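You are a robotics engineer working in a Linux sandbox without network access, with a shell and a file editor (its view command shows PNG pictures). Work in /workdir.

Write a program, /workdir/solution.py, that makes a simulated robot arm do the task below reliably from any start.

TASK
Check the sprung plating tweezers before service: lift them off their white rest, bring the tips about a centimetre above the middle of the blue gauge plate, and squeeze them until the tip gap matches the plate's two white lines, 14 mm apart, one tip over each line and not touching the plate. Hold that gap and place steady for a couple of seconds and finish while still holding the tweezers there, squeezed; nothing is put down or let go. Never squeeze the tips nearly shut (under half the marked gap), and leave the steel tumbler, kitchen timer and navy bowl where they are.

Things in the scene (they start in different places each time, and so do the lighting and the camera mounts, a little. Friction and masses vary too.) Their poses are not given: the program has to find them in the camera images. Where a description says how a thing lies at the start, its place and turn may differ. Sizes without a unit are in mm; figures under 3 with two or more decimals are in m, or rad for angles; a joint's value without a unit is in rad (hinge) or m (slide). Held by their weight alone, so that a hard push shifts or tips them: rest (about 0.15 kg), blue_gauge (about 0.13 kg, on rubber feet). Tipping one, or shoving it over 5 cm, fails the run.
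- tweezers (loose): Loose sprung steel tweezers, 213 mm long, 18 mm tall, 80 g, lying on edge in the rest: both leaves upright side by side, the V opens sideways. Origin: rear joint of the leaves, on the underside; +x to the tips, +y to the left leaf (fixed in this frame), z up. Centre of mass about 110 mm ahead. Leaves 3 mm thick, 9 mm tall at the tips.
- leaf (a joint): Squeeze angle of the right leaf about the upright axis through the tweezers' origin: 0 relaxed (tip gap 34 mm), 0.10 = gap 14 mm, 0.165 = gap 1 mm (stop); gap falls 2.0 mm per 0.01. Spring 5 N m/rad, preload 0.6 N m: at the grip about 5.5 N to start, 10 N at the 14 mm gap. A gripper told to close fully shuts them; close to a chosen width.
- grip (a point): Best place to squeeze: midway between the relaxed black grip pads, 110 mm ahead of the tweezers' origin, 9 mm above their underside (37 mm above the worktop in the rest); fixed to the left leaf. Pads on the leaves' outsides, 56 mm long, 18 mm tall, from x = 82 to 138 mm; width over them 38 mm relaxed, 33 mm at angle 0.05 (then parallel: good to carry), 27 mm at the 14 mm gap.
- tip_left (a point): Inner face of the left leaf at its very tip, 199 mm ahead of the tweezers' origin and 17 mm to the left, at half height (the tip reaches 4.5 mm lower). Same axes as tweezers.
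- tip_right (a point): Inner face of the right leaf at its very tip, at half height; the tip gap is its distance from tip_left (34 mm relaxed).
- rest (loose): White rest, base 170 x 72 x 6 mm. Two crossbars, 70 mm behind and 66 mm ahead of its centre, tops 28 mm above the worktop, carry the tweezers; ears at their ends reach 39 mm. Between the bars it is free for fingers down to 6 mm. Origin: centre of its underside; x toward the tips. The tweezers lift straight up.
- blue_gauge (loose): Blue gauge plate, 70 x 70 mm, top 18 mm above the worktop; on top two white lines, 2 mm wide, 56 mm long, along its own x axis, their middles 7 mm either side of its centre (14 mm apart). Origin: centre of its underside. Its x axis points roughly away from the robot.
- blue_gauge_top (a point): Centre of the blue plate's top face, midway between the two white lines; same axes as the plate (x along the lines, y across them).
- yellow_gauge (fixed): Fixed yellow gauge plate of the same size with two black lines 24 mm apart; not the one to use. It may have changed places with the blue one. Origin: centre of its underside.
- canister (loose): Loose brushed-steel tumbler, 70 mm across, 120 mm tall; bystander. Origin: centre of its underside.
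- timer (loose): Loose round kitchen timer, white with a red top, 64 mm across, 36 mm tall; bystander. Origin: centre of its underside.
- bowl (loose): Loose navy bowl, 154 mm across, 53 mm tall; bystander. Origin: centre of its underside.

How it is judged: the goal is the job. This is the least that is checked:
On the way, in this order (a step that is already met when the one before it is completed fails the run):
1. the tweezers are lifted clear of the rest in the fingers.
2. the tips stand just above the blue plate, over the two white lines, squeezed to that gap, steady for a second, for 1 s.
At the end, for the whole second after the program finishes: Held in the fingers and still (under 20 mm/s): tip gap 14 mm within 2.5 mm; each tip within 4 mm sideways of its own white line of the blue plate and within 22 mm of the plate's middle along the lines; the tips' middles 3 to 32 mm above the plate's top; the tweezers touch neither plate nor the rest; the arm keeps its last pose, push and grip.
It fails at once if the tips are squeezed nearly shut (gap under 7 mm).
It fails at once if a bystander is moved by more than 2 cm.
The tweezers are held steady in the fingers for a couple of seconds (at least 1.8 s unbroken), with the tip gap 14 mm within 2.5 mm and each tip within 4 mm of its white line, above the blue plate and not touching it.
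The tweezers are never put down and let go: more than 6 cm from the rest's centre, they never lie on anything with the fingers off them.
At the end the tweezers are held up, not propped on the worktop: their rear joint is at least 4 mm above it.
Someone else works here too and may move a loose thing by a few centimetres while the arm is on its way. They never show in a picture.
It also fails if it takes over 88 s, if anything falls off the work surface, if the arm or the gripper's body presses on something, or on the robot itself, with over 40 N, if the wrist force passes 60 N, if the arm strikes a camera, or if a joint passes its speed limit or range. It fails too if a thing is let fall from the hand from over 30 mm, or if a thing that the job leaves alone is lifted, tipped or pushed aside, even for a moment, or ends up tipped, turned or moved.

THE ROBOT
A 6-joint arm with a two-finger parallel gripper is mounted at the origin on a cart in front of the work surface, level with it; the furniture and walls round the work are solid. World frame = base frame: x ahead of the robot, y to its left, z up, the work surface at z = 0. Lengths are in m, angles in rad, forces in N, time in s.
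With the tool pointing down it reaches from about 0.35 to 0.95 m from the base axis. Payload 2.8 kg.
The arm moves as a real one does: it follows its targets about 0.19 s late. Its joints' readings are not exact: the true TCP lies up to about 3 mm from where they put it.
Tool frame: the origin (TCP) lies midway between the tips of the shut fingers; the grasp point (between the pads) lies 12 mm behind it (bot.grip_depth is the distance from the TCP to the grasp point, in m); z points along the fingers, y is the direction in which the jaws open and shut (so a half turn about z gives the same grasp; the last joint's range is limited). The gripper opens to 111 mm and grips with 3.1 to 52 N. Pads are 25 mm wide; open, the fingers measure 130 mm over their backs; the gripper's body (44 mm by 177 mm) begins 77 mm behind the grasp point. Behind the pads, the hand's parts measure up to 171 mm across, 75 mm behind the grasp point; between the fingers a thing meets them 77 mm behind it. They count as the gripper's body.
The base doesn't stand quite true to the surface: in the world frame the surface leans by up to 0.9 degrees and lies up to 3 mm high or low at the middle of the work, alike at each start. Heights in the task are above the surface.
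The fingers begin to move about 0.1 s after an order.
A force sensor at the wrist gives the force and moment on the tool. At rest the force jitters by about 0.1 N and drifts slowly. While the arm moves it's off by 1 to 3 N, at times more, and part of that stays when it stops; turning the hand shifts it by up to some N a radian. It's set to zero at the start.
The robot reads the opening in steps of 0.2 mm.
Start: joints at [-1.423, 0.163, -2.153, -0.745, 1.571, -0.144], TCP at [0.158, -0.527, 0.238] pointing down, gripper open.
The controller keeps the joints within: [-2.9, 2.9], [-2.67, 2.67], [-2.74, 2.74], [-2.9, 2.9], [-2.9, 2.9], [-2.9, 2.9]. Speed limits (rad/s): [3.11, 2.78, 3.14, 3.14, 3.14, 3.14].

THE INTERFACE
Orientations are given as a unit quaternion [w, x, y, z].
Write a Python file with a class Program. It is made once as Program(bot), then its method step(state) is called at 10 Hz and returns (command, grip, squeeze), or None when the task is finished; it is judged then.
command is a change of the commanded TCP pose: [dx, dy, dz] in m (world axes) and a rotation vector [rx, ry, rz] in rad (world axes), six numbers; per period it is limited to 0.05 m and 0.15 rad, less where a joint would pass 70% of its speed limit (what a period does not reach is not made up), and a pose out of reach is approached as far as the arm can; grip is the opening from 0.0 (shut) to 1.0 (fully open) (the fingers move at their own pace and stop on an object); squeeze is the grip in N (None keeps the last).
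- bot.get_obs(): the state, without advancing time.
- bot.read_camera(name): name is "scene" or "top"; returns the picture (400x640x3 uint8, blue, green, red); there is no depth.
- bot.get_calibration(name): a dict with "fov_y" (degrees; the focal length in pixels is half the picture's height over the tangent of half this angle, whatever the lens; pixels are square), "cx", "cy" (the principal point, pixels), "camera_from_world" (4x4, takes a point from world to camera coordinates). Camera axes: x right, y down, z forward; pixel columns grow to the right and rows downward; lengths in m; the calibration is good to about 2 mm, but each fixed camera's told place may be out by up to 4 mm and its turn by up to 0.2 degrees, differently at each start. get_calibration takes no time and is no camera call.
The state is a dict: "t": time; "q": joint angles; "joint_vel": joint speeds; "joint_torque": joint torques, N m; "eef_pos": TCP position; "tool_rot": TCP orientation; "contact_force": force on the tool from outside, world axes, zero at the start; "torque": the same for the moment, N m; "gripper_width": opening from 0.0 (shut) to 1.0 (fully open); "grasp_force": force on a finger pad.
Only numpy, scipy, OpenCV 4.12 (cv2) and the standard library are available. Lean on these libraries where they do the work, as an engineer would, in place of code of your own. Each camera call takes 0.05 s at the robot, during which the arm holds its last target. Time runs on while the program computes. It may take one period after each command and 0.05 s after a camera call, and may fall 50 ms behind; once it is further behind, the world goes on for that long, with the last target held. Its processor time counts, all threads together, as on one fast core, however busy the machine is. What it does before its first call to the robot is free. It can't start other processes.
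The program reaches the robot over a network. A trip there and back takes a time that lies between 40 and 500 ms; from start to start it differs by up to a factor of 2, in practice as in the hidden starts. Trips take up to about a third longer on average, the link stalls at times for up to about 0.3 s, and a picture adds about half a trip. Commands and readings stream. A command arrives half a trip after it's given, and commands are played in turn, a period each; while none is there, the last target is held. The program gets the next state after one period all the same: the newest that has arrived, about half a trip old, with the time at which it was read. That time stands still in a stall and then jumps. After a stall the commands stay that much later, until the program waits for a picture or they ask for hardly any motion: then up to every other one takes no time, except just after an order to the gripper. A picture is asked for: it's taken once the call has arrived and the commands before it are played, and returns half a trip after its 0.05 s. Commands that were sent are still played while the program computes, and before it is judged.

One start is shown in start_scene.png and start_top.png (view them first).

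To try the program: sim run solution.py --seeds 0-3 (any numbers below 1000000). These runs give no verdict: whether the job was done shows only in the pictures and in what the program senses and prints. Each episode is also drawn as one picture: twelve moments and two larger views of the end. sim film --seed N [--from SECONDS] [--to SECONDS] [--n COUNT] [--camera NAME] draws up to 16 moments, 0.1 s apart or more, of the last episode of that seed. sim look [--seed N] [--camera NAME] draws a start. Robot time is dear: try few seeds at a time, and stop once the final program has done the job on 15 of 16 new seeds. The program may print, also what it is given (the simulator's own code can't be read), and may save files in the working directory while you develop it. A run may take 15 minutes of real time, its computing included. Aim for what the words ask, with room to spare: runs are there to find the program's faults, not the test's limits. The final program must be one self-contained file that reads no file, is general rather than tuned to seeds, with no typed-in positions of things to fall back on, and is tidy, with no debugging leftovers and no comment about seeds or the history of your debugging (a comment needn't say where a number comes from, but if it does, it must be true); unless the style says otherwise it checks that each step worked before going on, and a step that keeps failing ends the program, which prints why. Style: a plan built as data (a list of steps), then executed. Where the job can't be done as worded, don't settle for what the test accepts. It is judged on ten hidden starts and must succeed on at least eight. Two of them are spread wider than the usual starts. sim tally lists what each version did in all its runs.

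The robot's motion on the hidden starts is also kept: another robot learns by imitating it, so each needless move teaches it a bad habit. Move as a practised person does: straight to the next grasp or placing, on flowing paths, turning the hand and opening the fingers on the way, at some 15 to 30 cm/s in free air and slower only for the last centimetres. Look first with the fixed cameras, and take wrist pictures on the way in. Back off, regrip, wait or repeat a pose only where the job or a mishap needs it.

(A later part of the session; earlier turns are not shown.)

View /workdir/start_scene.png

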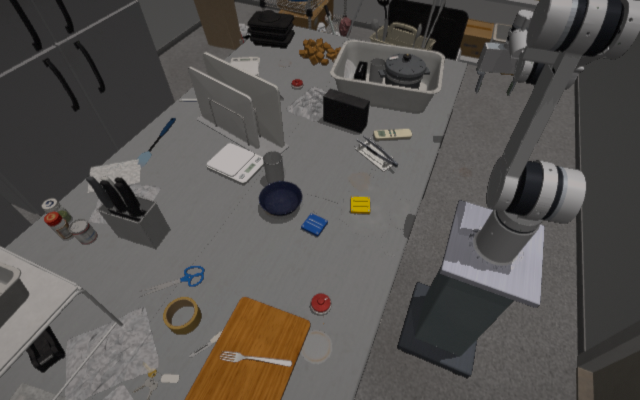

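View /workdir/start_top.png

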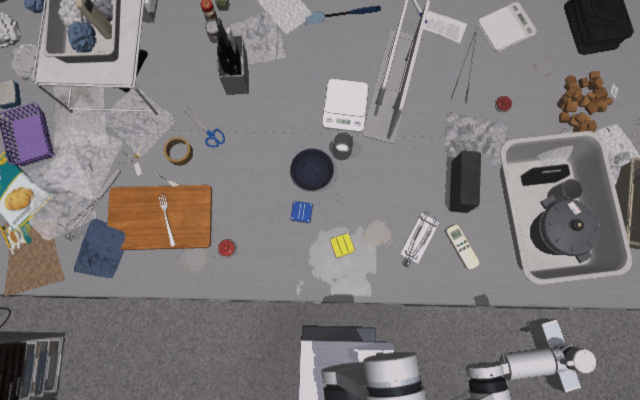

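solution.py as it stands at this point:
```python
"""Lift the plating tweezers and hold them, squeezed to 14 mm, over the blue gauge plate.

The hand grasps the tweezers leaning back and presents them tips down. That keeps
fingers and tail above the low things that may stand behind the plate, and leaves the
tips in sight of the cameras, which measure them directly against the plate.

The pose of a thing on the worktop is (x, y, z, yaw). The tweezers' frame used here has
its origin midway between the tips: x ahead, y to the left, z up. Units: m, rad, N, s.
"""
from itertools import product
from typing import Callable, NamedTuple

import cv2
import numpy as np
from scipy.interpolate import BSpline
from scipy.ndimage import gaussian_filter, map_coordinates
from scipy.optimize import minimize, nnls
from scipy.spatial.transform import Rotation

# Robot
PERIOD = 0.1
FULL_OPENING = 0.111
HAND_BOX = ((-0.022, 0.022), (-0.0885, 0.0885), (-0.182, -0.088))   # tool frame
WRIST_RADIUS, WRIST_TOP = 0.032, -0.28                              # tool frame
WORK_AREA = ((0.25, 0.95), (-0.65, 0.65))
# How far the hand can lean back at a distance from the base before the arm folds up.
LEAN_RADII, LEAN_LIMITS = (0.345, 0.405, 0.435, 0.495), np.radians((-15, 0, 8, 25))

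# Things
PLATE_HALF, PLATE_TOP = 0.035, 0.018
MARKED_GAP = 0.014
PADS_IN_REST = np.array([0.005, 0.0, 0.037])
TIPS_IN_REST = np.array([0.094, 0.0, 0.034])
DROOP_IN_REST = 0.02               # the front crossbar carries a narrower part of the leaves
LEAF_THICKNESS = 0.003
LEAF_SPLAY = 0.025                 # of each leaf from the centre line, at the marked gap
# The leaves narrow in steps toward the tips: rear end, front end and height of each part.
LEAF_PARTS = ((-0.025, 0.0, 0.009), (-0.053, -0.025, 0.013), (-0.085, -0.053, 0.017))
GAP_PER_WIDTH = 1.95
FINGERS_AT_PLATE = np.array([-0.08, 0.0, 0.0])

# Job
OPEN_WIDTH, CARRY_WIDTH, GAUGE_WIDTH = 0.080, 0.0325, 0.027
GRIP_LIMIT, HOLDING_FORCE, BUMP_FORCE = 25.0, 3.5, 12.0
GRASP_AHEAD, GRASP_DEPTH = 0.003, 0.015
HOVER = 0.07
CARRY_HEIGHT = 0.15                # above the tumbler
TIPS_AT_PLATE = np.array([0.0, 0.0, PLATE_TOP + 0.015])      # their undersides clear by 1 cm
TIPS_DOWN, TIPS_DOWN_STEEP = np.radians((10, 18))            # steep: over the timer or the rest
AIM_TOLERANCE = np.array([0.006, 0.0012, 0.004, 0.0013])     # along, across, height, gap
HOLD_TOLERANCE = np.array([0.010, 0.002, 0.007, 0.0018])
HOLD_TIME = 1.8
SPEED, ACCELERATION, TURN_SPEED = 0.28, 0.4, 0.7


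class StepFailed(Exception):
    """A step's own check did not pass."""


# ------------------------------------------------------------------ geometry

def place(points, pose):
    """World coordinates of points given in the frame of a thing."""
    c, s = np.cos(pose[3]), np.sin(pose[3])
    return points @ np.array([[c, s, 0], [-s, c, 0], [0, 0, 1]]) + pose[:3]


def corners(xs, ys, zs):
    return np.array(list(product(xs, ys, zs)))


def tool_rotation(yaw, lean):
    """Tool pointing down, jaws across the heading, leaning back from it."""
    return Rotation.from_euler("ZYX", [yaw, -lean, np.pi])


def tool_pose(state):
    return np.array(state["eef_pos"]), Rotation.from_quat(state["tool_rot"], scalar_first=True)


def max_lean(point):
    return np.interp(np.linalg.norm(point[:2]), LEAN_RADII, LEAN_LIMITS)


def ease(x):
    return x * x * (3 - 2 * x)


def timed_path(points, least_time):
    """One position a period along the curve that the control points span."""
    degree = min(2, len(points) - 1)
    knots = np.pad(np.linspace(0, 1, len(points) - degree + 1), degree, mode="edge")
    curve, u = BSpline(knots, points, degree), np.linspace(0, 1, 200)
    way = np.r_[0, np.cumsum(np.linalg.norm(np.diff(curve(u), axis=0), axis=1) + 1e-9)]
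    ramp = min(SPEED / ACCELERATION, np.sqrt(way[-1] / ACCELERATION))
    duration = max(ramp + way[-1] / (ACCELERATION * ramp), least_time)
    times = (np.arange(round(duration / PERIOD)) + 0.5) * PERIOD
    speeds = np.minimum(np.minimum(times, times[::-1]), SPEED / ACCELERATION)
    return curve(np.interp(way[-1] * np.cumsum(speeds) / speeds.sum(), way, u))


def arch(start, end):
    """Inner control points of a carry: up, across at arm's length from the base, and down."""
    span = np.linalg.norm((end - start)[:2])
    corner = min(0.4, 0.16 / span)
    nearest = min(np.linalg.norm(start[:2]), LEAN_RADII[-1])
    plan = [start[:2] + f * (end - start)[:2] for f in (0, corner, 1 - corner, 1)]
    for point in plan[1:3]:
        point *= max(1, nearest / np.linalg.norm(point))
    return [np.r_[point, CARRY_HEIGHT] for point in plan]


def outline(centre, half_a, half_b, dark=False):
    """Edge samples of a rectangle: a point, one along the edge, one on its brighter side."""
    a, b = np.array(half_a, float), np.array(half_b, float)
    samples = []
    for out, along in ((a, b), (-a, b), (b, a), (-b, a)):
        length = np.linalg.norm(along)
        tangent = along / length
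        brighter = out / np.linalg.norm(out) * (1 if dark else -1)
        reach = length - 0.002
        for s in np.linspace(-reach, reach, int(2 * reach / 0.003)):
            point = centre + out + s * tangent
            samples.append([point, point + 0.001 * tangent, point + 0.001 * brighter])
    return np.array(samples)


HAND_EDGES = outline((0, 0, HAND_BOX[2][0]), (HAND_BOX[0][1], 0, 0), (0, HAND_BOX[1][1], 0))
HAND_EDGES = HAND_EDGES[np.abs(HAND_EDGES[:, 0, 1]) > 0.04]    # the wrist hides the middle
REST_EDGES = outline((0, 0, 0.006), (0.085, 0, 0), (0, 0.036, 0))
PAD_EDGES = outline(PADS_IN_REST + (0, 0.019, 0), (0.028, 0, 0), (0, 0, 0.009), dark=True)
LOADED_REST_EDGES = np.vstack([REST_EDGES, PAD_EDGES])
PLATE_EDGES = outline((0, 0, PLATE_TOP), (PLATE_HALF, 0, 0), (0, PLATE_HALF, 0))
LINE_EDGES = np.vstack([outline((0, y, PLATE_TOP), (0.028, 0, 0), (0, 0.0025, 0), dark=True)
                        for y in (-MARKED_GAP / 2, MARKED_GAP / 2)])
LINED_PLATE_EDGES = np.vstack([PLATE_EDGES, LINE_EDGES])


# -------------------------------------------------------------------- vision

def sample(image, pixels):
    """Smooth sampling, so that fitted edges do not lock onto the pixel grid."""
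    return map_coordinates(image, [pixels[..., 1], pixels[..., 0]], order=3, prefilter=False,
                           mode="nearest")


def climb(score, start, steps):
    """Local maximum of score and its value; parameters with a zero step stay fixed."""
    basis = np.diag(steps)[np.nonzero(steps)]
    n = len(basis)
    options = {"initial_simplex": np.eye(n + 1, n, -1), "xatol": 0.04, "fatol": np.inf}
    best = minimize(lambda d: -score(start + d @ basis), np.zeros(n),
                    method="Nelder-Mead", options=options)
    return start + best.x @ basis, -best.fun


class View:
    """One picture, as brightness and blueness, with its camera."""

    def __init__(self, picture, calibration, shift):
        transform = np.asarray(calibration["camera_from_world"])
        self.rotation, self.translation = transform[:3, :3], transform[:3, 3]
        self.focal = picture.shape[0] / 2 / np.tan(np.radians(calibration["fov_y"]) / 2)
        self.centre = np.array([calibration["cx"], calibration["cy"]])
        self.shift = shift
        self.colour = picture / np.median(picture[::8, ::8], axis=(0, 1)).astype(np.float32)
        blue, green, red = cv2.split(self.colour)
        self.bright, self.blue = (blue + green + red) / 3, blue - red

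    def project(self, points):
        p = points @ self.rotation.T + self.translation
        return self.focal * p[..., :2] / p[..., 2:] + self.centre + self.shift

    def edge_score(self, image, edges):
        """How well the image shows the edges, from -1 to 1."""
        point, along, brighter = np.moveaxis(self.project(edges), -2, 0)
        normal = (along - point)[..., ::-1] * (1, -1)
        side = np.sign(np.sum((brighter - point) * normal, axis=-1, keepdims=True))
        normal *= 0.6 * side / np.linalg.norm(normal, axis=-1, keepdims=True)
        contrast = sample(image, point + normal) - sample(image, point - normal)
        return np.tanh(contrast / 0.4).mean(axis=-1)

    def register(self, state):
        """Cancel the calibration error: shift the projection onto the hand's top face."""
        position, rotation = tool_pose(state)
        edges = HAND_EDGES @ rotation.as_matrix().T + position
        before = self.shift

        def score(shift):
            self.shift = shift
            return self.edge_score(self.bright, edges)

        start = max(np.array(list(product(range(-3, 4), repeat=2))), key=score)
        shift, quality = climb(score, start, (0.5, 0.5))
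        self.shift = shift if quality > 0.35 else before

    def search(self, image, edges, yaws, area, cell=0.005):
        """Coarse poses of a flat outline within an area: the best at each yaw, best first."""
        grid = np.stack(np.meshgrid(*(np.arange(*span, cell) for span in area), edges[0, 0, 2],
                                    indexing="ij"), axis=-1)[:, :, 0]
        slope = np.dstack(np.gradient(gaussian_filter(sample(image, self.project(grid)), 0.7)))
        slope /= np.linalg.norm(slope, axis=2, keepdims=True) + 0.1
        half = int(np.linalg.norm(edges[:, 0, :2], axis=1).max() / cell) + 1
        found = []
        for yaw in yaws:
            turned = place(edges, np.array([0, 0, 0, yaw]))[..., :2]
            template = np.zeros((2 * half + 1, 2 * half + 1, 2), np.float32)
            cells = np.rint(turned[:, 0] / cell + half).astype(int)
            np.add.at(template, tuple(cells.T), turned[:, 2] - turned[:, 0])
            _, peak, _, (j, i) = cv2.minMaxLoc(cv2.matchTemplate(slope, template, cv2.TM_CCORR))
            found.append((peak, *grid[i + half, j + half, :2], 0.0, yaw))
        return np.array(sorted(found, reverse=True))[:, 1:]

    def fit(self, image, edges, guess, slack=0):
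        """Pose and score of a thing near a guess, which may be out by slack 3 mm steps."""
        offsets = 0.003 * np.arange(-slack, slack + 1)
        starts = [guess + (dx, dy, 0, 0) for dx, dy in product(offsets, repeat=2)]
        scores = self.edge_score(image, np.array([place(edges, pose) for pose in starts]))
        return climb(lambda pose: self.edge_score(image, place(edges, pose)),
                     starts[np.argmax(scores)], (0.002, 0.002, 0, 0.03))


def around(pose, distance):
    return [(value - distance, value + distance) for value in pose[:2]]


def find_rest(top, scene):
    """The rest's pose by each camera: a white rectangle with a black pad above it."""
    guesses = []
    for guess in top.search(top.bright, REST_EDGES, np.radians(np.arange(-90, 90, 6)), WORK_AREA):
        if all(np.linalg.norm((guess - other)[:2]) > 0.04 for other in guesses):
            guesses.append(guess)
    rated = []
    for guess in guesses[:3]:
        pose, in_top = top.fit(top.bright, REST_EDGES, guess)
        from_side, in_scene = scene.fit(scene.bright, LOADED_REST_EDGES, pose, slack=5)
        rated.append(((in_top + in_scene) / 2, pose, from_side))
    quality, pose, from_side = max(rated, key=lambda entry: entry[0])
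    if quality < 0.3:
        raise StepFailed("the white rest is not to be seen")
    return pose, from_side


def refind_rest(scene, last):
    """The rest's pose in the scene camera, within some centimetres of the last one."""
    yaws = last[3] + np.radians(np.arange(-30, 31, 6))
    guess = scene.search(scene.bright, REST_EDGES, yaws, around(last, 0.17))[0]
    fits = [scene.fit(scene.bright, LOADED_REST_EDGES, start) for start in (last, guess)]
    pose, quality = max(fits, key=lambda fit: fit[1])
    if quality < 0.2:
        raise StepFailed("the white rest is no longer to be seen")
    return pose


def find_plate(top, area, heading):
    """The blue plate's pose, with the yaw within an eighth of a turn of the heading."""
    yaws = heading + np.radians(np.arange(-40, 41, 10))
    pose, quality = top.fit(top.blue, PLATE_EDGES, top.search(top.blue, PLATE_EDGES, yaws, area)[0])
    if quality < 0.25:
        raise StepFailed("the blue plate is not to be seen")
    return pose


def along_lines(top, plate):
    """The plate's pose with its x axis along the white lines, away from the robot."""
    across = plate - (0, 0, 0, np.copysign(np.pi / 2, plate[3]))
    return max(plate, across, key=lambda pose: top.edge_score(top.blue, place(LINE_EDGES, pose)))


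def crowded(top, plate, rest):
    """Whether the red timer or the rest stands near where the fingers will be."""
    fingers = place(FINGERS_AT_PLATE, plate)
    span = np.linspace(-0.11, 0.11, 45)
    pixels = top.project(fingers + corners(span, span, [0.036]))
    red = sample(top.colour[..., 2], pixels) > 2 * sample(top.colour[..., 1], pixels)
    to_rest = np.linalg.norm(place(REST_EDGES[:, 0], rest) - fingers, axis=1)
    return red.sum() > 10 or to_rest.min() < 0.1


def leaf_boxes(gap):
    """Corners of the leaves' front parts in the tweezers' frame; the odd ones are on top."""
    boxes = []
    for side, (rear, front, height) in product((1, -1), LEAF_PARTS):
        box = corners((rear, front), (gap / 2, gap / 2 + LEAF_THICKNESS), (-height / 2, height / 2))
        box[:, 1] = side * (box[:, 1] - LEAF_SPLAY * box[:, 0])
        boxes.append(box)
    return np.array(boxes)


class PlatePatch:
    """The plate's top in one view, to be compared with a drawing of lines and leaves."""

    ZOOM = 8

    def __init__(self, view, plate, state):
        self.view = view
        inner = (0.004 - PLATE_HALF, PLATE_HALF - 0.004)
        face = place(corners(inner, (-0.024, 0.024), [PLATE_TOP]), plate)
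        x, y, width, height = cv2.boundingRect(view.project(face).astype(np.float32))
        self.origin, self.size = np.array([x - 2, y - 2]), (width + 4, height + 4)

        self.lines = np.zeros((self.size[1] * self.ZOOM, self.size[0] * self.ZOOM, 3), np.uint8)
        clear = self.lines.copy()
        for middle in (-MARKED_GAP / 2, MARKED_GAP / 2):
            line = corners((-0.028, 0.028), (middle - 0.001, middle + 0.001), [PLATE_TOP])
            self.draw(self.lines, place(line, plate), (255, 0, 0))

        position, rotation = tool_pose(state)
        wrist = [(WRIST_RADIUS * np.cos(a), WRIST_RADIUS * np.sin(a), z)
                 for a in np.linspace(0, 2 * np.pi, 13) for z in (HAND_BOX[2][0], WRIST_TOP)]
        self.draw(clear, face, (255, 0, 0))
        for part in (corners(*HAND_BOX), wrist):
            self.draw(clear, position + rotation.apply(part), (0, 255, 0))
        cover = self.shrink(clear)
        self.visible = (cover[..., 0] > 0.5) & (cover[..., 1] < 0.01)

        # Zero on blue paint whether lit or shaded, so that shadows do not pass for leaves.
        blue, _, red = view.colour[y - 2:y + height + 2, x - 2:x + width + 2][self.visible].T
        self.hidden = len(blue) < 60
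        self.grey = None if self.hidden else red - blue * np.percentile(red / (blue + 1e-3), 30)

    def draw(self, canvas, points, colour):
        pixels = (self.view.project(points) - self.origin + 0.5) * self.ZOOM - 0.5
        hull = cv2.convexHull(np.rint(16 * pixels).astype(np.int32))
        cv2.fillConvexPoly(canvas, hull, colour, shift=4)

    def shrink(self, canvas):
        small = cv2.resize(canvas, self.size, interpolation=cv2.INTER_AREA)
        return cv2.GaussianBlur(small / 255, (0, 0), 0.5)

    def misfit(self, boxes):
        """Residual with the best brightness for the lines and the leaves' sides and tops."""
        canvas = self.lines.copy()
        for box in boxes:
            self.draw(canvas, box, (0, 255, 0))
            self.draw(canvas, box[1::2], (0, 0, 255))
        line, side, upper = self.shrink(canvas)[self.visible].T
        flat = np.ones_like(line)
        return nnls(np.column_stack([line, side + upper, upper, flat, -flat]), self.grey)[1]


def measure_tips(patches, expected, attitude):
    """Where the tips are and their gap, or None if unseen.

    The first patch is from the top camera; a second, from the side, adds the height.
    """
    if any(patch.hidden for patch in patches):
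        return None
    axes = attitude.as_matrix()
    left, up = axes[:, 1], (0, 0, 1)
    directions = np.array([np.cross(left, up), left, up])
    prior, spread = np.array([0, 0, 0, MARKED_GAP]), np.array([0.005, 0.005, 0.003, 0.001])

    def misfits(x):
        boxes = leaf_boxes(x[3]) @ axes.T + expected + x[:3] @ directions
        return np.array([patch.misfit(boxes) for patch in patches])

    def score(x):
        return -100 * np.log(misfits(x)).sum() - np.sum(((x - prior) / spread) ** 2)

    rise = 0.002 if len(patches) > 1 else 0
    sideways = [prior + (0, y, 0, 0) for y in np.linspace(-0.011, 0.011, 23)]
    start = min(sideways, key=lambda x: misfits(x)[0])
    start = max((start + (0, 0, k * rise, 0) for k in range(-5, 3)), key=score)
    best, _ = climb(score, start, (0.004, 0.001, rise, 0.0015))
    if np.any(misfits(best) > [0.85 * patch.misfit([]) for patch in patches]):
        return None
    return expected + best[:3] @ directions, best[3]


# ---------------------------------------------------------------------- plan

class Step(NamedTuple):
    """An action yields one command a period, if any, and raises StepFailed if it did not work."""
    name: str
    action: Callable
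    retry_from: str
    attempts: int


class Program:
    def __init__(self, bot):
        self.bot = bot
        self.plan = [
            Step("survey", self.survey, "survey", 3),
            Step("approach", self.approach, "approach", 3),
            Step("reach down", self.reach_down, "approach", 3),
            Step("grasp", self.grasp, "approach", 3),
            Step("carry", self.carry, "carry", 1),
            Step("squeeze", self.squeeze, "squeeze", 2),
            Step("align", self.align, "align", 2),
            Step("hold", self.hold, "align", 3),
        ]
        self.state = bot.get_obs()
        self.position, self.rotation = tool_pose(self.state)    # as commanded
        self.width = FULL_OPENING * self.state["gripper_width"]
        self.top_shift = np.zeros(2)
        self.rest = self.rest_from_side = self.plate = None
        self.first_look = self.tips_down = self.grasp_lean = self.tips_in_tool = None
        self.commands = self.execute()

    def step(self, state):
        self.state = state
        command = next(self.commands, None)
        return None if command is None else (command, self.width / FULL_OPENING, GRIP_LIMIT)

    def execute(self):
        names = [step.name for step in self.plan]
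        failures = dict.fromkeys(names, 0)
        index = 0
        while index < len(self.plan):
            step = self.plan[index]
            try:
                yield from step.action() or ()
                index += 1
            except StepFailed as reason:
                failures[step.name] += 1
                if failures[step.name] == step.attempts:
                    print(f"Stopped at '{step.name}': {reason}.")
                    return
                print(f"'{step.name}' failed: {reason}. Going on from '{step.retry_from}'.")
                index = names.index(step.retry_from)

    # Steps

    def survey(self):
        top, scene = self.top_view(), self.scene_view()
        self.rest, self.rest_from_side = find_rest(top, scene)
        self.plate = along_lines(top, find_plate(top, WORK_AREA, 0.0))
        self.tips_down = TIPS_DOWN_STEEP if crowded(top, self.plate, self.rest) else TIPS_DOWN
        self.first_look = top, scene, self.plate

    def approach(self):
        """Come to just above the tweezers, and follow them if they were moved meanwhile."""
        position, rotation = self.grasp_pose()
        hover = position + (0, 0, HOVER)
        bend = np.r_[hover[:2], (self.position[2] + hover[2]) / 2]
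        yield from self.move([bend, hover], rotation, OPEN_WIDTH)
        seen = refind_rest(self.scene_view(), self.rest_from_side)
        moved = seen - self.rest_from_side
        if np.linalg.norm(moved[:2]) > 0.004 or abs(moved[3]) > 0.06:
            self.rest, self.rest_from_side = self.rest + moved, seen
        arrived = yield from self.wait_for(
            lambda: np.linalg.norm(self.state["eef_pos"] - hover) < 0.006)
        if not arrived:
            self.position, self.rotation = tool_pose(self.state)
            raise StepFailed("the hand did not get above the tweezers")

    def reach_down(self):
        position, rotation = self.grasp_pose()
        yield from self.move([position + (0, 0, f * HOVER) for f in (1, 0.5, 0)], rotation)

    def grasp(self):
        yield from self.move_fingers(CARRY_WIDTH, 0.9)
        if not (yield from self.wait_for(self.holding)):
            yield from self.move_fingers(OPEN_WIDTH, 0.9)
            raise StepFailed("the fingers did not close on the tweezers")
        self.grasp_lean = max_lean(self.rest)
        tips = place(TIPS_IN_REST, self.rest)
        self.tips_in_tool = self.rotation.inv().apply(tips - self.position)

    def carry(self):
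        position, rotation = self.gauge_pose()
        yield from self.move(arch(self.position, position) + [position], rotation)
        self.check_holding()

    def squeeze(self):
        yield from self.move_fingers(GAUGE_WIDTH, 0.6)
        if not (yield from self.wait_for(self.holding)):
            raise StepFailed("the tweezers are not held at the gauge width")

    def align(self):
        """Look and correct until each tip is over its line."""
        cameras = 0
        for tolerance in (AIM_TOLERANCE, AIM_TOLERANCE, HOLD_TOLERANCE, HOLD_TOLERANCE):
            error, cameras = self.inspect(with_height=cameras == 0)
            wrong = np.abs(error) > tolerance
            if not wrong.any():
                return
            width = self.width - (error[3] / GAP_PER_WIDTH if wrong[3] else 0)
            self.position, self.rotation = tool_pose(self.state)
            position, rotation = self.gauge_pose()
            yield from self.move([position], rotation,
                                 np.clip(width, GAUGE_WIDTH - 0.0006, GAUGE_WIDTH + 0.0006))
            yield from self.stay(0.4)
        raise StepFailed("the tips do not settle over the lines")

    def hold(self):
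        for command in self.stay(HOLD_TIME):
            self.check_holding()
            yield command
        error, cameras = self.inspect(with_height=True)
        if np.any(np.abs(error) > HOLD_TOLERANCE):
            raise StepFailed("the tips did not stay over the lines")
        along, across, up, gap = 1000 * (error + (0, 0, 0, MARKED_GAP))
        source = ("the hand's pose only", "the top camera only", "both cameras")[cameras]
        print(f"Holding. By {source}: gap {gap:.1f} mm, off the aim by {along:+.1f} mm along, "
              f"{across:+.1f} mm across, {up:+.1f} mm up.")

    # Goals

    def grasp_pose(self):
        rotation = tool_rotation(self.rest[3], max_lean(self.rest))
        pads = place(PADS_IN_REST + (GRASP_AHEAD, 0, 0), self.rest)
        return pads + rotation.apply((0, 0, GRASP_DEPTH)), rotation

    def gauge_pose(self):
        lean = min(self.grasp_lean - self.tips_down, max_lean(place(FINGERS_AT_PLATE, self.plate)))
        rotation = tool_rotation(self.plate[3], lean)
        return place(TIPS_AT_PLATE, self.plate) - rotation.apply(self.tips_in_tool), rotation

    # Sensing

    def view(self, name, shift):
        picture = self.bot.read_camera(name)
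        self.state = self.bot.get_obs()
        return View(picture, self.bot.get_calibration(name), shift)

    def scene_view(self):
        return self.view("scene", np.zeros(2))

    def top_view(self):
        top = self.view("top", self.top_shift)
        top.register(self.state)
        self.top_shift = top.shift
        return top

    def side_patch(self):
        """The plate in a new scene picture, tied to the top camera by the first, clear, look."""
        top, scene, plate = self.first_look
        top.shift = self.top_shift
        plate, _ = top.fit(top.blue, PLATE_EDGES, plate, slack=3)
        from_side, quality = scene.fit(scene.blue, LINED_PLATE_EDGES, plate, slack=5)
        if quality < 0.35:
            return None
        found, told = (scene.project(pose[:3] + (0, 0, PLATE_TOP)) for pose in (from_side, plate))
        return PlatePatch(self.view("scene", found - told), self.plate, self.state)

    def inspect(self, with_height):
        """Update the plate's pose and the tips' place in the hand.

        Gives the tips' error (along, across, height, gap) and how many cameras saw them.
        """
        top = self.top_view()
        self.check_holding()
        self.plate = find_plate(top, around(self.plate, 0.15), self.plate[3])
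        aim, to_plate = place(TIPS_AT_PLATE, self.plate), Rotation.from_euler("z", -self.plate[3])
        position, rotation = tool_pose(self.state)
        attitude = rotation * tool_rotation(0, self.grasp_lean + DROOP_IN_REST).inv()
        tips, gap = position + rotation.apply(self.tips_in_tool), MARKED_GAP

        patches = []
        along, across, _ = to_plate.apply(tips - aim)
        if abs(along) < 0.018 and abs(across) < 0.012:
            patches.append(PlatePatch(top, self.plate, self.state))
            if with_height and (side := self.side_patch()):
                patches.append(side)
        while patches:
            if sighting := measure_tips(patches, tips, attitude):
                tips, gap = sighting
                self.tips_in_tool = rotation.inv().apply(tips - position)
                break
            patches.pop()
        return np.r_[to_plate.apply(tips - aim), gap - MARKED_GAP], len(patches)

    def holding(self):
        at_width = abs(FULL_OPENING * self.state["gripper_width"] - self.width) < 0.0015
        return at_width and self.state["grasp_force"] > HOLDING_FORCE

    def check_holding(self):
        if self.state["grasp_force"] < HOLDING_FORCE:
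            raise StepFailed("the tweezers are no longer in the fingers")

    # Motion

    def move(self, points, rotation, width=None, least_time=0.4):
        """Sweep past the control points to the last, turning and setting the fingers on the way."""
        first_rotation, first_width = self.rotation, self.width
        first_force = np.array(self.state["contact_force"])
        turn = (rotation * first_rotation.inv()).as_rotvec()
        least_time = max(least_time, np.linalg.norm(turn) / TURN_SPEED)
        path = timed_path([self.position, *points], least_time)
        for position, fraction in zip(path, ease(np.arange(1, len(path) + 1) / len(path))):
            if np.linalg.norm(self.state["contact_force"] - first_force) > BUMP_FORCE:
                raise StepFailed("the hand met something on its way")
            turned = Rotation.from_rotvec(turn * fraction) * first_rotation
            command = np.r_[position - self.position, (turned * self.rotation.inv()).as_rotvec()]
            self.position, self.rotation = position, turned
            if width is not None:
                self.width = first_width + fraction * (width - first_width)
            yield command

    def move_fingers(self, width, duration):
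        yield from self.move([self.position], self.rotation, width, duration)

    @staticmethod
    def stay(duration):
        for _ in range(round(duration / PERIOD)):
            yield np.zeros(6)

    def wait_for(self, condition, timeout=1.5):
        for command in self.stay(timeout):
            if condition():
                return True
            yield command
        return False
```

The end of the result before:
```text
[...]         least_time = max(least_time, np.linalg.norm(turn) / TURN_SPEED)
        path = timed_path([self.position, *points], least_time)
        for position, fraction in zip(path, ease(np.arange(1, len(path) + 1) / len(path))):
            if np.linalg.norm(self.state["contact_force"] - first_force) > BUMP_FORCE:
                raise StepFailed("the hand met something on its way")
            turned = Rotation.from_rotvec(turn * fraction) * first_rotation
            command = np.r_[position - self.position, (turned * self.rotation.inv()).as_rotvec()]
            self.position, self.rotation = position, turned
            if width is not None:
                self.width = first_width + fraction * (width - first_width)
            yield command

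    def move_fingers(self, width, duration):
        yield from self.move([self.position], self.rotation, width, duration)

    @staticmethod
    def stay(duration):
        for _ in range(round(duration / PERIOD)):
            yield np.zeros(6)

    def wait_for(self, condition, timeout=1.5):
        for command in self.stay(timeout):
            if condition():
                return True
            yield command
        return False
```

```bash
cd /workdir; python3 - <<'E'
from solution import *;import pickle
np.set_printoptions(suppress=True,precision=1,linewidth=200)
for f in('f14','r1','r2'):
    d=pickle.load(open(f'data/{f}.pkl','rb'));Rp=Rotation.from_euler('z',-d['plate'][3]);print(f)
    L=sorted([(l['t'],0,l) for l in d['log']]+[(p['st']['t']+1e-6,1,p['st']) for p in d['pics']],key=lambda e:e[0]);last=0
    for t,k,l in L:
        if 9.6<t<14.2 and(k or t-last>.05):
            p,R=tool_pose(l);print('%.2f'%t,Rp.apply(p+R.apply(d['tips'])-place(TIPS_AT_PLATE,d['plate']))*1e3,'PIC'*k);last=t
E
```

```text
f14
9.68 [-1.   3.4 -2.3] 
9.78 [-0.9  3.5 -2.4] 
9.88 [-0.9  3.5 -2.9] 
10.33 [-1.1  3.4 -3.7] PIC
10.79 [-1.1  3.4 -3.8] PIC
10.96 [-1.1  3.4 -3.8] 
11.05 [-1.1  3.4 -3.7] 
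11.15 [-1.2  3.4 -3.8] 
11.25 [-1.2  3.4 -3.8] 
11.35 [-1.1  3.4 -3.8] 
11.45 [-1.1  3.4 -3.8] 
11.56 [-1.2  3.6 -3.8] 
11.65 [-1.   3.7 -3.5] 
12.08 [-0.2  0.8 -0.8] PIC
12.22 [-0.2  0.5 -0.9] 
12.33 [-0.2  0.5 -0.9] 
12.43 [-0.2  0.5 -0.8] 
12.53 [-0.5  0.3 -1.5] 
12.63 [-0.5  0.  -1.7] 
12.73 [-0.4 -0.4 -2.1] 
12.83 [-0.2 -1.  -2.5] 
12.94 [-0.1 -1.4 -2.7] 
13.38 [-0.2 -1.5 -2.9] PIC
13.52 [-0.2 -1.5 -3. ] 
13.62 [-0.1 -1.5 -2.9] 
13.72 [-0.1 -1.5 -2.9] 
13.82 [-0.1 -1.5 -2.9] 
13.91 [-0.2 -1.5 -2.9] 
14.01 [-0.1 -1.5 -2.9] 
14.11 [-0.2 -1.5 -2.9] 
r1
9.61 [ 0.5 -0.1  0.1] 
9.69 [ 0.8 -0.2 -0.1] 
9.79 [ 0.9 -0.2 -0.5] 
9.90 [ 0.7 -0.2 -1.1] 
10.48 [ 0.5 -0.1 -1.8] PIC
11.07 [ 0.4 -0.1 -1.9] PIC
11.22 [ 0.5 -0.1 -1.8] 
11.32 [ 0.5 -0.1 -1.9] 
11.43 [ 0.4 -0.1 -1.9] 
11.53 [ 0.4 -0.1 -1.9] 
11.64 [ 0.4 -0.2 -1.9] 
11.73 [ 0.4 -0.1 -1.9] 
11.84 [ 0.9  0.4 -0.7] 
11.93 [1.6 1.  1.6] 
12.49 [-1.9  1.1  2.4] PIC
12.58 [-1.9  1.1  2.4] 
12.68 [-2.   1.1  2.3] 
12.78 [-2.1  1.1  2.2] 
12.88 [-2.1  1.1  2.3] 
13.00 [-2.   1.1  2.5] 
13.08 [-1.8  1.1  2.9] 
13.19 [-1.8  1.1  2.9] 
13.28 [-1.8  1.2  2.9] 
13.39 [-1.8  1.1  3. ] 
13.49 [-1.8  1.1  2.9] 
13.59 [-1.8  1.1  2.9] 
13.69 [-1.7  1.1  3. ] 
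13.79 [-1.8  1.1  2.9] 
13.88 [-1.8  1.1  2.9] 
13.98 [-1.8  1.1  2.9] 
14.09 [-1.8  1.1  2.9] 
14.19 [-1.8  1.1  3. ] 
r2
9.69 [-17.3   2.4  32.5] 
9.80 [-17.7   3.7  17.6] 
9.89 [-17.6   4.7   9.1] 
10.00 [-17.3   5.7   2.5] 
10.10 [-17.1   6.1  -0.3] 
10.18 [-16.9   6.5  -0.6] 
10.30 [-16.6   6.8  -0.5] 
10.39 [-16.6   6.9  -0.9] 
10.49 [-16.7   6.8  -1.4] 
11.01 [-16.9   6.7  -2.1] PIC
11.09 [-16.9   6.7  -2. ] 
11.20 [-16.9   6.7  -2.1] 
11.30 [-16.9   6.7  -2. ] 
11.41 [-16.9   6.8  -2. ] 
11.51 [-16.4   7.2  -1.8] 
11.60 [-15.1   8.8  -0.9] 
11.71 [-9.8  8.9  0.3] 
11.81 [-3.8  5.5 -1.1] 
11.91 [ 0.2  2.8 -1.9] 
12.40 [ 2.6  0.9 -2.8] PIC
12.92 [ 2.7  0.8 -2.8] PIC
13.09 [ 2.7  0.8 -2.9] 
13.19 [ 2.7  0.8 -2.9] 
13.29 [ 2.7  0.8 -2.8] 
13.38 [ 2.7  0.8 -2.9] 
13.48 [ 2.7  0.8 -2.8] 
13.58 [ 2.7  0.8 -2.8] 
13.69 [ 2.7  0.8 -2.9] 
13.79 [ 2.7  0.9 -2.9] 
13.88 [ 2.7  0.9 -2.8] 
13.99 [ 2.7  0.8 -2.8] 
14.08 [ 2.7  0.9 -2.8] 
14.18 [ 2.7  0.8 -2.9]
```

```bash
cd /workdir; python3 - <<'E'
s=open('solution.py').read()
def rep(a,b):
    global s
    assert s.count(a)==1,a
    s=s.replace(a,b)
rep("""            yield from self.stay(0.4)
""","""            yield from self.stay(0.5)
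            yield from self.wait_for(lambda: self.lag() < 0.001, timeout=0.5)
""")
rep("""        arrived = yield from self.wait_for(
            lambda: np.linalg.norm(self.state["eef_pos"] - hover) < 0.006)
        if not arrived:
""","""        if not (yield from self.wait_for(lambda: self.lag() < 0.006)):
""")
rep("""    def holding(self):""","""    def lag(self):
        return np.linalg.norm(self.state["eef_pos"] - self.position)

    def holding(self):""")
rep("# the front crossbar carries a narrower part of the leaves","# they lie with the tips slightly down")
open('solution.py','w').write(s)
E
md5sum solution.py; sim run solution.py --seeds 100-103; sim run solution.py --seeds 104-107
```

```text
ebd36dbb6479aa2ec09ea7d3aad0408f  solution.py
seed 100: ran (18.59 s, 0.42 s of it while the program computed)
  peaks (forces smoothed over 0.04 s; joint_speed as a share of its limit): {'wrist_N': 1.39, 'joint_speed': 0.37}
  printed:
    Holding. By both cameras: gap 13.9 mm, off the aim by +1.3 mm along, +0.0 mm across, -0.8 mm up.
seed 101: ran (15.84 s, 0.42 s of it while the program computed)
  peaks (forces smoothed over 0.04 s; joint_speed as a share of its limit): {'wrist_N': 1.56, 'joint_speed': 0.34}
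  printed:
    Holding. By both cameras: gap 13.8 mm, off the aim by -0.3 mm along, +0.2 mm across, +2.0 mm up.
seed 102: ran (18.31 s, 0.37 s of it while the program computed)
  peaks (forces smoothed over 0.04 s; joint_speed as a share of its limit): {'wrist_N': 1.46, 'joint_speed': 0.3}; upsets: ['blue_gauge was moved 26 mm at 8.6 s']
  printed:
    Holding. By both cameras: gap 13.2 mm, off the aim by +4.3 mm along, +0.0 mm across, -2.8 mm up.
seed 103: ran (17.86 s, 0.29 s of it while the program computed)
  peaks (forces smoothed over 0.04 s; joint_speed as a share of its limit): {'wrist_N': 1.28, 'joint_speed': 0.3}; upsets: ['blue_gauge was moved 18 mm at 8.4 s']
  printed:
    Holding. By both cameras: gap 13.7 mm, off the aim by +0.2 mm along, -1.0 mm across, -1.0 mm up.
seed 100 drawn, picture: /workdir/pics/film_35_100.png
seed 101 drawn, picture: /workdir/pics/film_35_101.png
seed 102 drawn, picture: /workdir/pics/film_35_102.png
seed 103 drawn, picture: /workdir/pics/film_35_103.png
4 run
seed 104: ran (17.75 s, 0.36 s of it while the program computed)
  peaks (forces smoothed over 0.04 s; joint_speed as a share of its limit): {'wrist_N': 1.51, 'joint_speed': 0.28}
  printed:
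    Holding. By both cameras: gap 14.0 mm, off the aim by -1.3 mm along, -0.5 mm across, +1.3 mm up.
seed 105: ran (17.86 s, 0.42 s of it while the program computed)
  peaks (forces smoothed over 0.04 s; joint_speed as a share of its limit): {'wrist_N': 1.5, 'joint_speed': 0.4}; upsets: ['blue_gauge was moved 29 mm at 4.3 s']
  printed:
    Holding. By both cameras: gap 13.6 mm, off the aim by +0.1 mm along, -0.0 mm across, -3.4 mm up.
seed 106: ran (16.93 s, 0.37 s of it while the program computed)
  peaks (forces smoothed over 0.04 s; joint_speed as a share of its limit): {'wrist_N': 1.34, 'joint_speed': 0.34}
  printed:
    Holding. By both cameras: gap 14.1 mm, off the aim by -0.0 mm along, +0.1 mm across, -0.0 mm up.
seed 107: ran (16.47 s, 0.43 s of it while the program computed)
  peaks (forces smoothed over 0.04 s; joint_speed as a share of its limit): {'wrist_N': 1.49, 'joint_speed': 0.37}
  printed:
    Holding. By both cameras: gap 14.1 mm, off the aim by -1.1 mm along, -0.0 mm across, +1.0 mm up.
seed 104 drawn, picture: /workdir/pics/film_39_104.png
seed 105 drawn, picture: /workdir/pics/film_39_105.png
seed 106 drawn, picture: /workdir/pics/film_39_106.png
seed 107 drawn, picture: /workdir/pics/film_39_107.png
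4 run
```

```bash
cd /workdir; sim run solution.py --seeds 108-111; sim run solution.py --seeds 112-115; python3 - <<'E'
import cv2,glob,numpy as np
T=[]
for s in range(100,116):
    im=cv2.imread(glob.glob(f'pics/film_*_{s}.png')[0])[675:];r=[]
    for h in(im[:,:600],im[:,600:]):
        f=h.astype(int);m=((f[...,0]-f[...,2]>80)&(f[...,0]>130)).astype(np.float32);m[:150]=0;m[:,:180]=0
        c=cv2.minMaxLoc(cv2.GaussianBlur(m,(0,0),8))[3];r.append(cv2.resize(cv2.getRectSubPix(h,(61,91),(c[0],c[1]+10)),None,fx=4,fy=4,interpolation=cv2.INTER_CUBIC))
    t=np.hstack(r);cv2.putText(t,str(s),(5,20),0,.7,(0,0,255),2);T.append(t)
cv2.imwrite('z.png',np.vstack([np.hstack(T[k:k+4]) for k in range(0,16,4)]))
E
sim tally | tail -25
```

View /workdir/z.png

```text
seed 108: ran (18.45 s, 0.34 s of it while the program computed)
  peaks (forces smoothed over 0.04 s; joint_speed as a share of its limit): {'wrist_N': 1.4, 'joint_speed': 0.29}; upsets: ['blue_gauge was moved 27 mm at 7.7 s']
  printed:
    Holding. By both cameras: gap 13.8 mm, off the aim by -0.1 mm along, -1.5 mm across, -1.8 mm up.
seed 109: ran (18.76 s, 0.37 s of it while the program computed)
  peaks (forces smoothed over 0.04 s; joint_speed as a share of its limit): {'wrist_N': 1.53, 'joint_speed': 0.27}
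  printed:
    Holding. By both cameras: gap 13.4 mm, off the aim by +3.4 mm along, +0.8 mm across, -3.4 mm up.
seed 110: ran (17.47 s, 0.37 s of it while the program computed)
  peaks (forces smoothed over 0.04 s; joint_speed as a share of its limit): {'wrist_N': 1.55, 'joint_speed': 0.32}
  printed:
    Holding. By both cameras: gap 14.1 mm, off the aim by -0.2 mm along, -0.1 mm across, -2.2 mm up.
seed 111: ran (18.5 s, 0.36 s of it while the program computed)
  peaks (forces smoothed over 0.04 s; joint_speed as a share of its limit): {'wrist_N': 1.46, 'joint_speed': 0.34}
  printed:
    Holding. By both cameras: gap 13.7 mm, off the aim by +2.2 mm along, +0.3 mm across, +0.5 mm up.
seed 108 drawn, picture: /workdir/pics/film_43_108.png
seed 109 drawn, picture: /workdir/pics/film_43_109.png
seed 110 drawn, picture: /workdir/pics/film_43_110.png
seed 111 drawn, picture: /workdir/pics/film_43_111.png
4 run
seed 112: ran (18.52 s, 0.41 s of it while the program computed)
  peaks (forces smoothed over 0.04 s; joint_speed as a share of its limit): {'wrist_N': 1.49, 'joint_speed': 0.35}
  printed:
    Holding. By both cameras: gap 13.7 mm, off the aim by -0.3 mm along, -0.1 mm across, +1.0 mm up.
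seed 113: ran (13.92 s, 0.49 s of it while the program computed)
  peaks (forces smoothed over 0.04 s; joint_speed as a share of its limit): {'wrist_N': 1.57, 'joint_speed': 0.32}
  printed:
    Holding. By both cameras: gap 13.8 mm, off the aim by +0.3 mm along, -0.9 mm across, -1.2 mm up.
seed 114: ran (16.01 s, 0.39 s of it while the program computed)
  peaks (forces smoothed over 0.04 s; joint_speed as a share of its limit): {'wrist_N': 1.49, 'joint_speed': 0.31}
  printed:
    Holding. By both cameras: gap 14.2 mm, off the aim by +1.5 mm along, +0.3 mm across, -2.7 mm up.
seed 115: ran (17.42 s, 0.28 s of it while the program computed)
  peaks (forces smoothed over 0.04 s; joint_speed as a share of its limit): {'wrist_N': 1.53, 'joint_speed': 0.29}
  printed:
    Holding. By the top camera only: gap 14.0 mm, off the aim by +0.4 mm along, -0.0 mm across, -0.2 mm up.
seed 112 drawn, picture: /workdir/pics/film_47_112.png
seed 113 drawn, picture: /workdir/pics/film_47_113.png
seed 114 drawn, picture: /workdir/pics/film_47_114.png
seed 115 drawn, picture: /workdir/pics/film_47_115.png
4 run
version 1, probe.py: 4 runs, on seeds 0-3; peak wrist force 0 N, highest fall 0 mm, largest shift of a thing to be left alone 0 mm
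version 2, probe.py: 12 runs, on seeds 4-15; peak wrist force 0 N, highest fall 0 mm, largest shift of a thing to be left alone 0 mm
version 3, exp.py: 1 runs, on seeds 9; peak wrist force 2 N, highest fall 0 mm, largest shift of a thing to be left alone 0 mm
version 4, exp.py: 3 runs, on seeds 1-2,6; peak wrist force 2 N, highest fall 0 mm, largest shift of a thing to be left alone 0 mm
version 5, rec.py: 4 runs, on seeds 3-6; peak wrist force 2 N, highest fall 0 mm, largest shift of a thing to be left alone 0 mm
version 6, rec.py: 5 runs, on seeds 1-2,8,11-12; peak wrist force 2 N, highest fall 0 mm, largest shift of a thing to be left alone 0 mm
version 7, fault.py: 2 runs, on seeds 13-14; peak wrist force 2 N, highest fall 0 mm, largest shift of a thing to be left alone 0 mm
version 8, solution.py as it stands: 16 runs, on seeds 100-115; peak wrist force 2 N, highest fall 0 mm, largest shift of a thing to be left alone 0 mm
```

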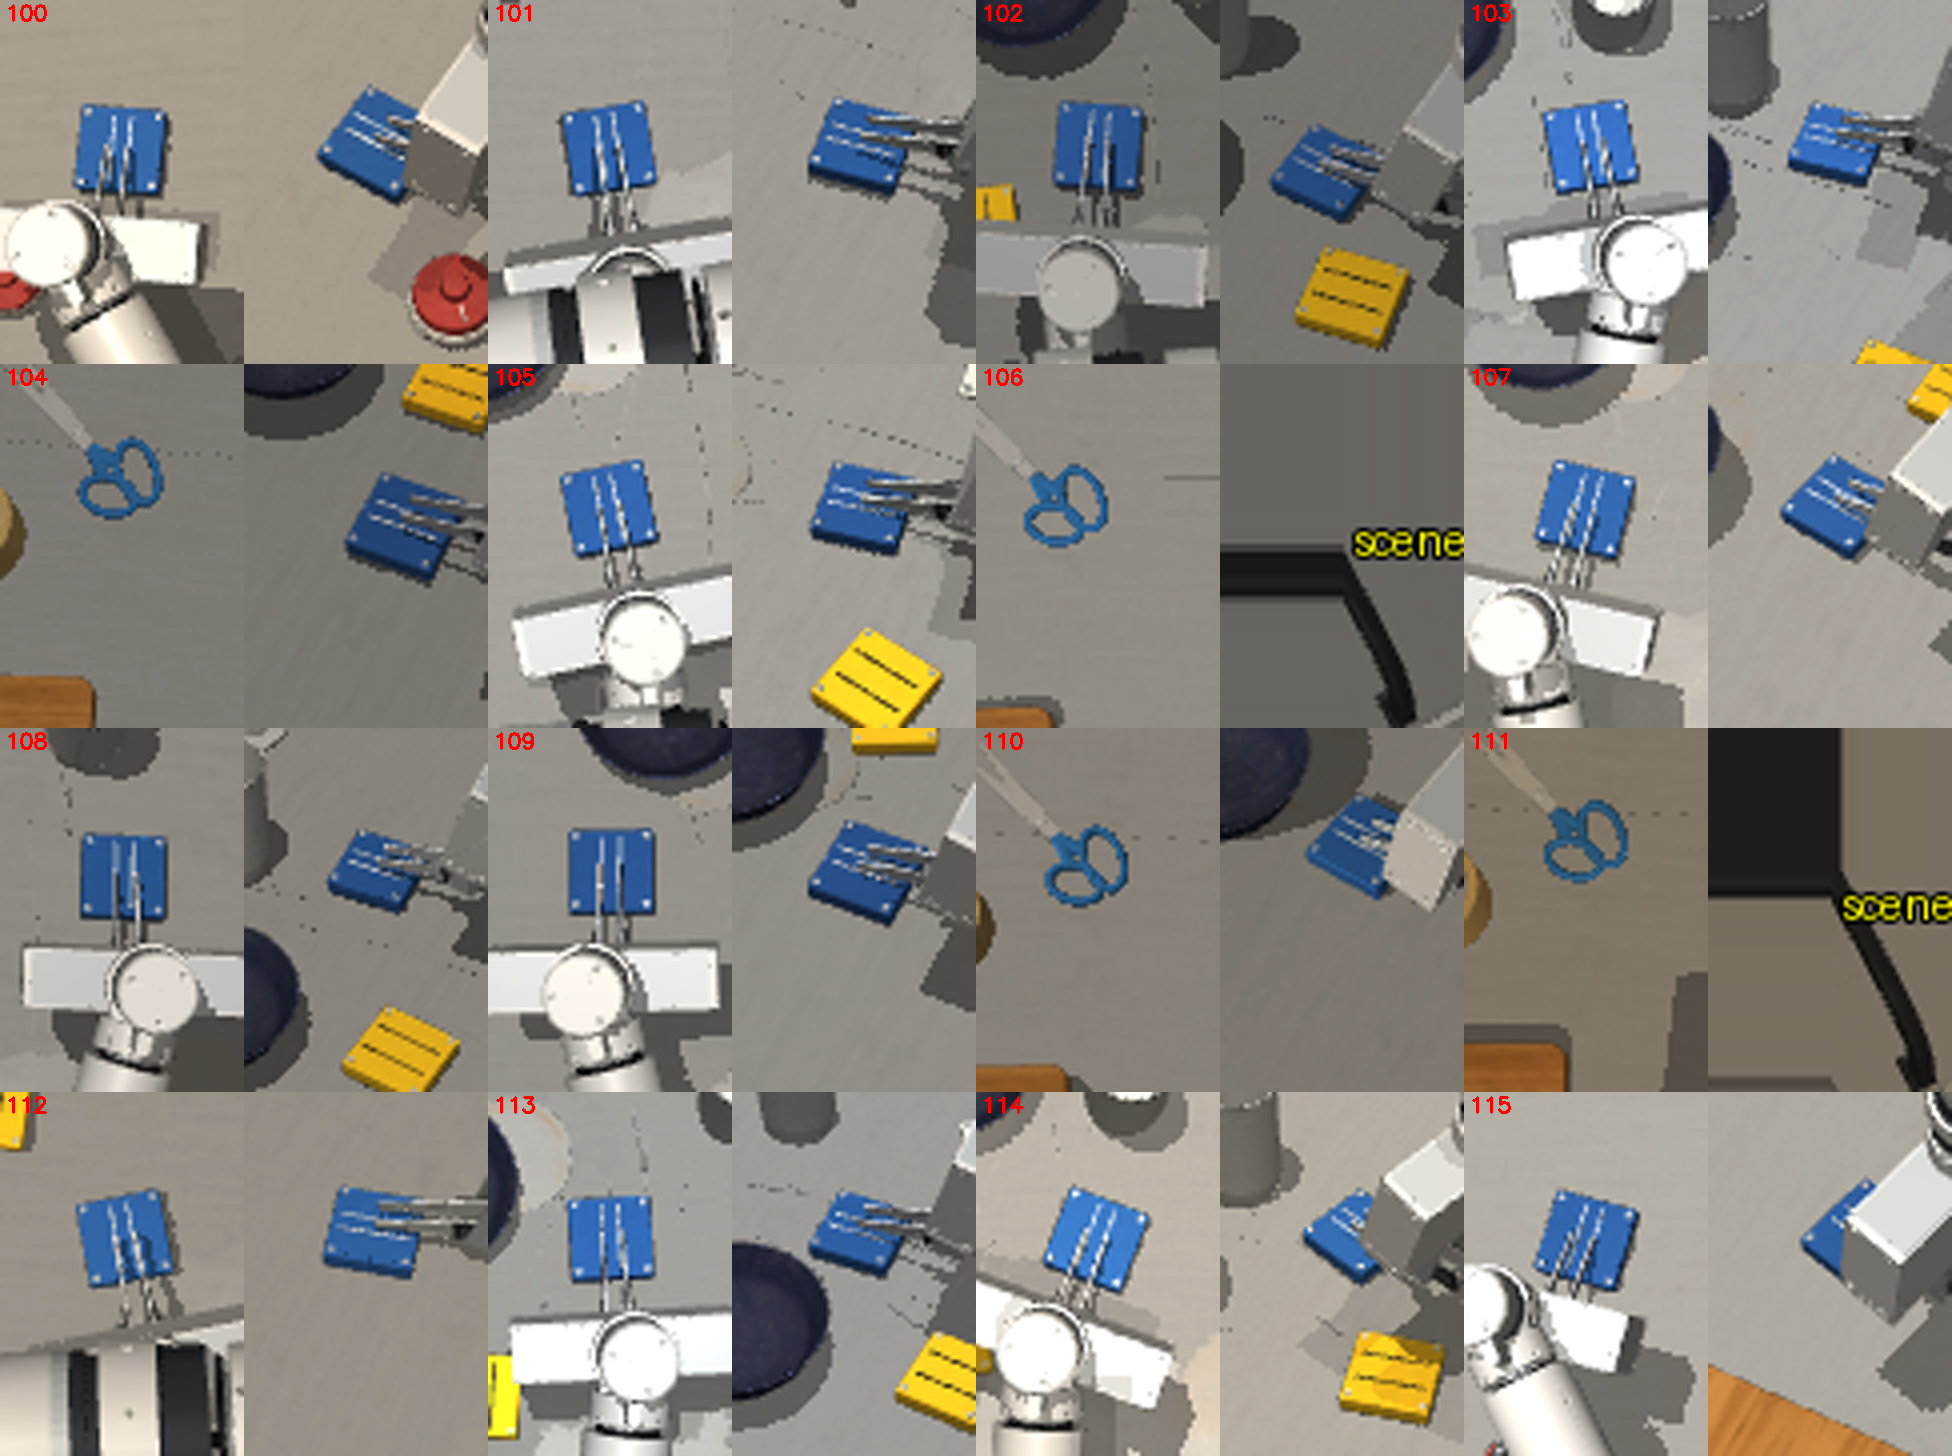

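```bash
cd /workdir; python3 - <<'E'
import cv2,glob,numpy as np
T=[]
for s in(104,106,110,111):
    im=cv2.imread(glob.glob(f'pics/film_*_{s}.png')[0])[675:];r=[]
    for h in(im[:,:600],im[:,600:]):
        f=h.astype(int);m=((f[...,0]-f[...,2]>50)&(f[...,0]>85)).astype(np.float32);m[:170]=0;m[:,:215]=0
        c=cv2.minMaxLoc(cv2.GaussianBlur(m,(0,0),8))[3];r.append(cv2.resize(cv2.getRectSubPix(h,(61,71),(c[0],c[1]+8)),None,fx=6,fy=6,interpolation=cv2.INTER_CUBIC))
    t=np.hstack(r);cv2.putText(t,str(s),(5,20),0,.7,(0,0,255),2);T.append(t)
cv2.imwrite('z.png',np.vstack([np.hstack(T[:2]),np.hstack(T[2:])]))
E
md5sum solution.py; grep -nE "open\(|pickle|seed|imwrite|print\(" solution.py
```

View /workdir/z.png

```text
ebd36dbb6479aa2ec09ea7d3aad0408f  solution.py
419:                    print(f"Stopped at '{step.name}': {reason}.")
421:                print(f"'{step.name}' failed: {reason}. Going on from '{step.retry_from}'.")
496:        print(f"Holding. By {source}: gap {gap:.1f} mm, off the aim by {along:+.1f} mm along, "
```

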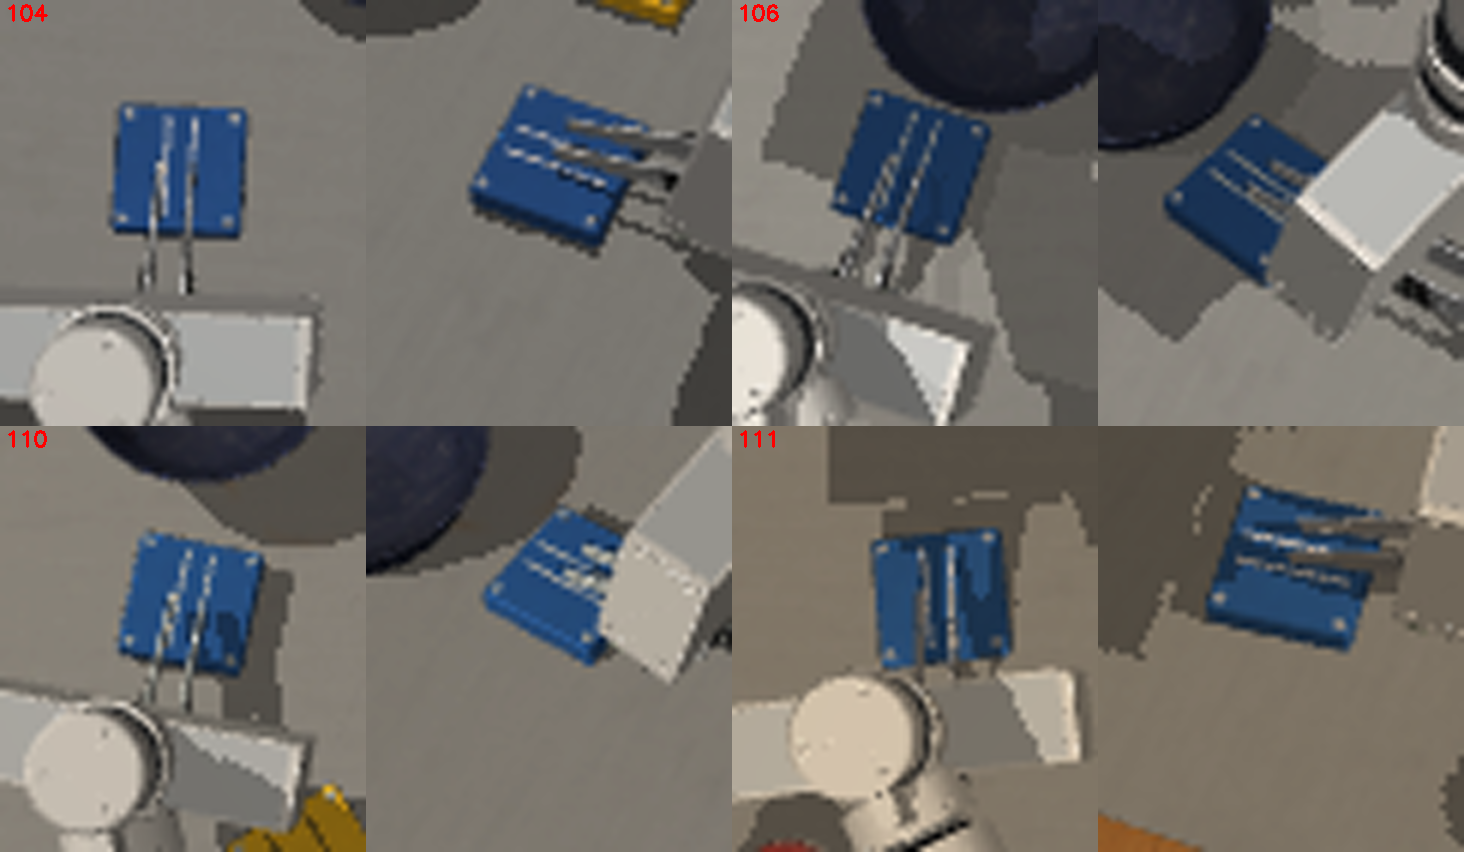

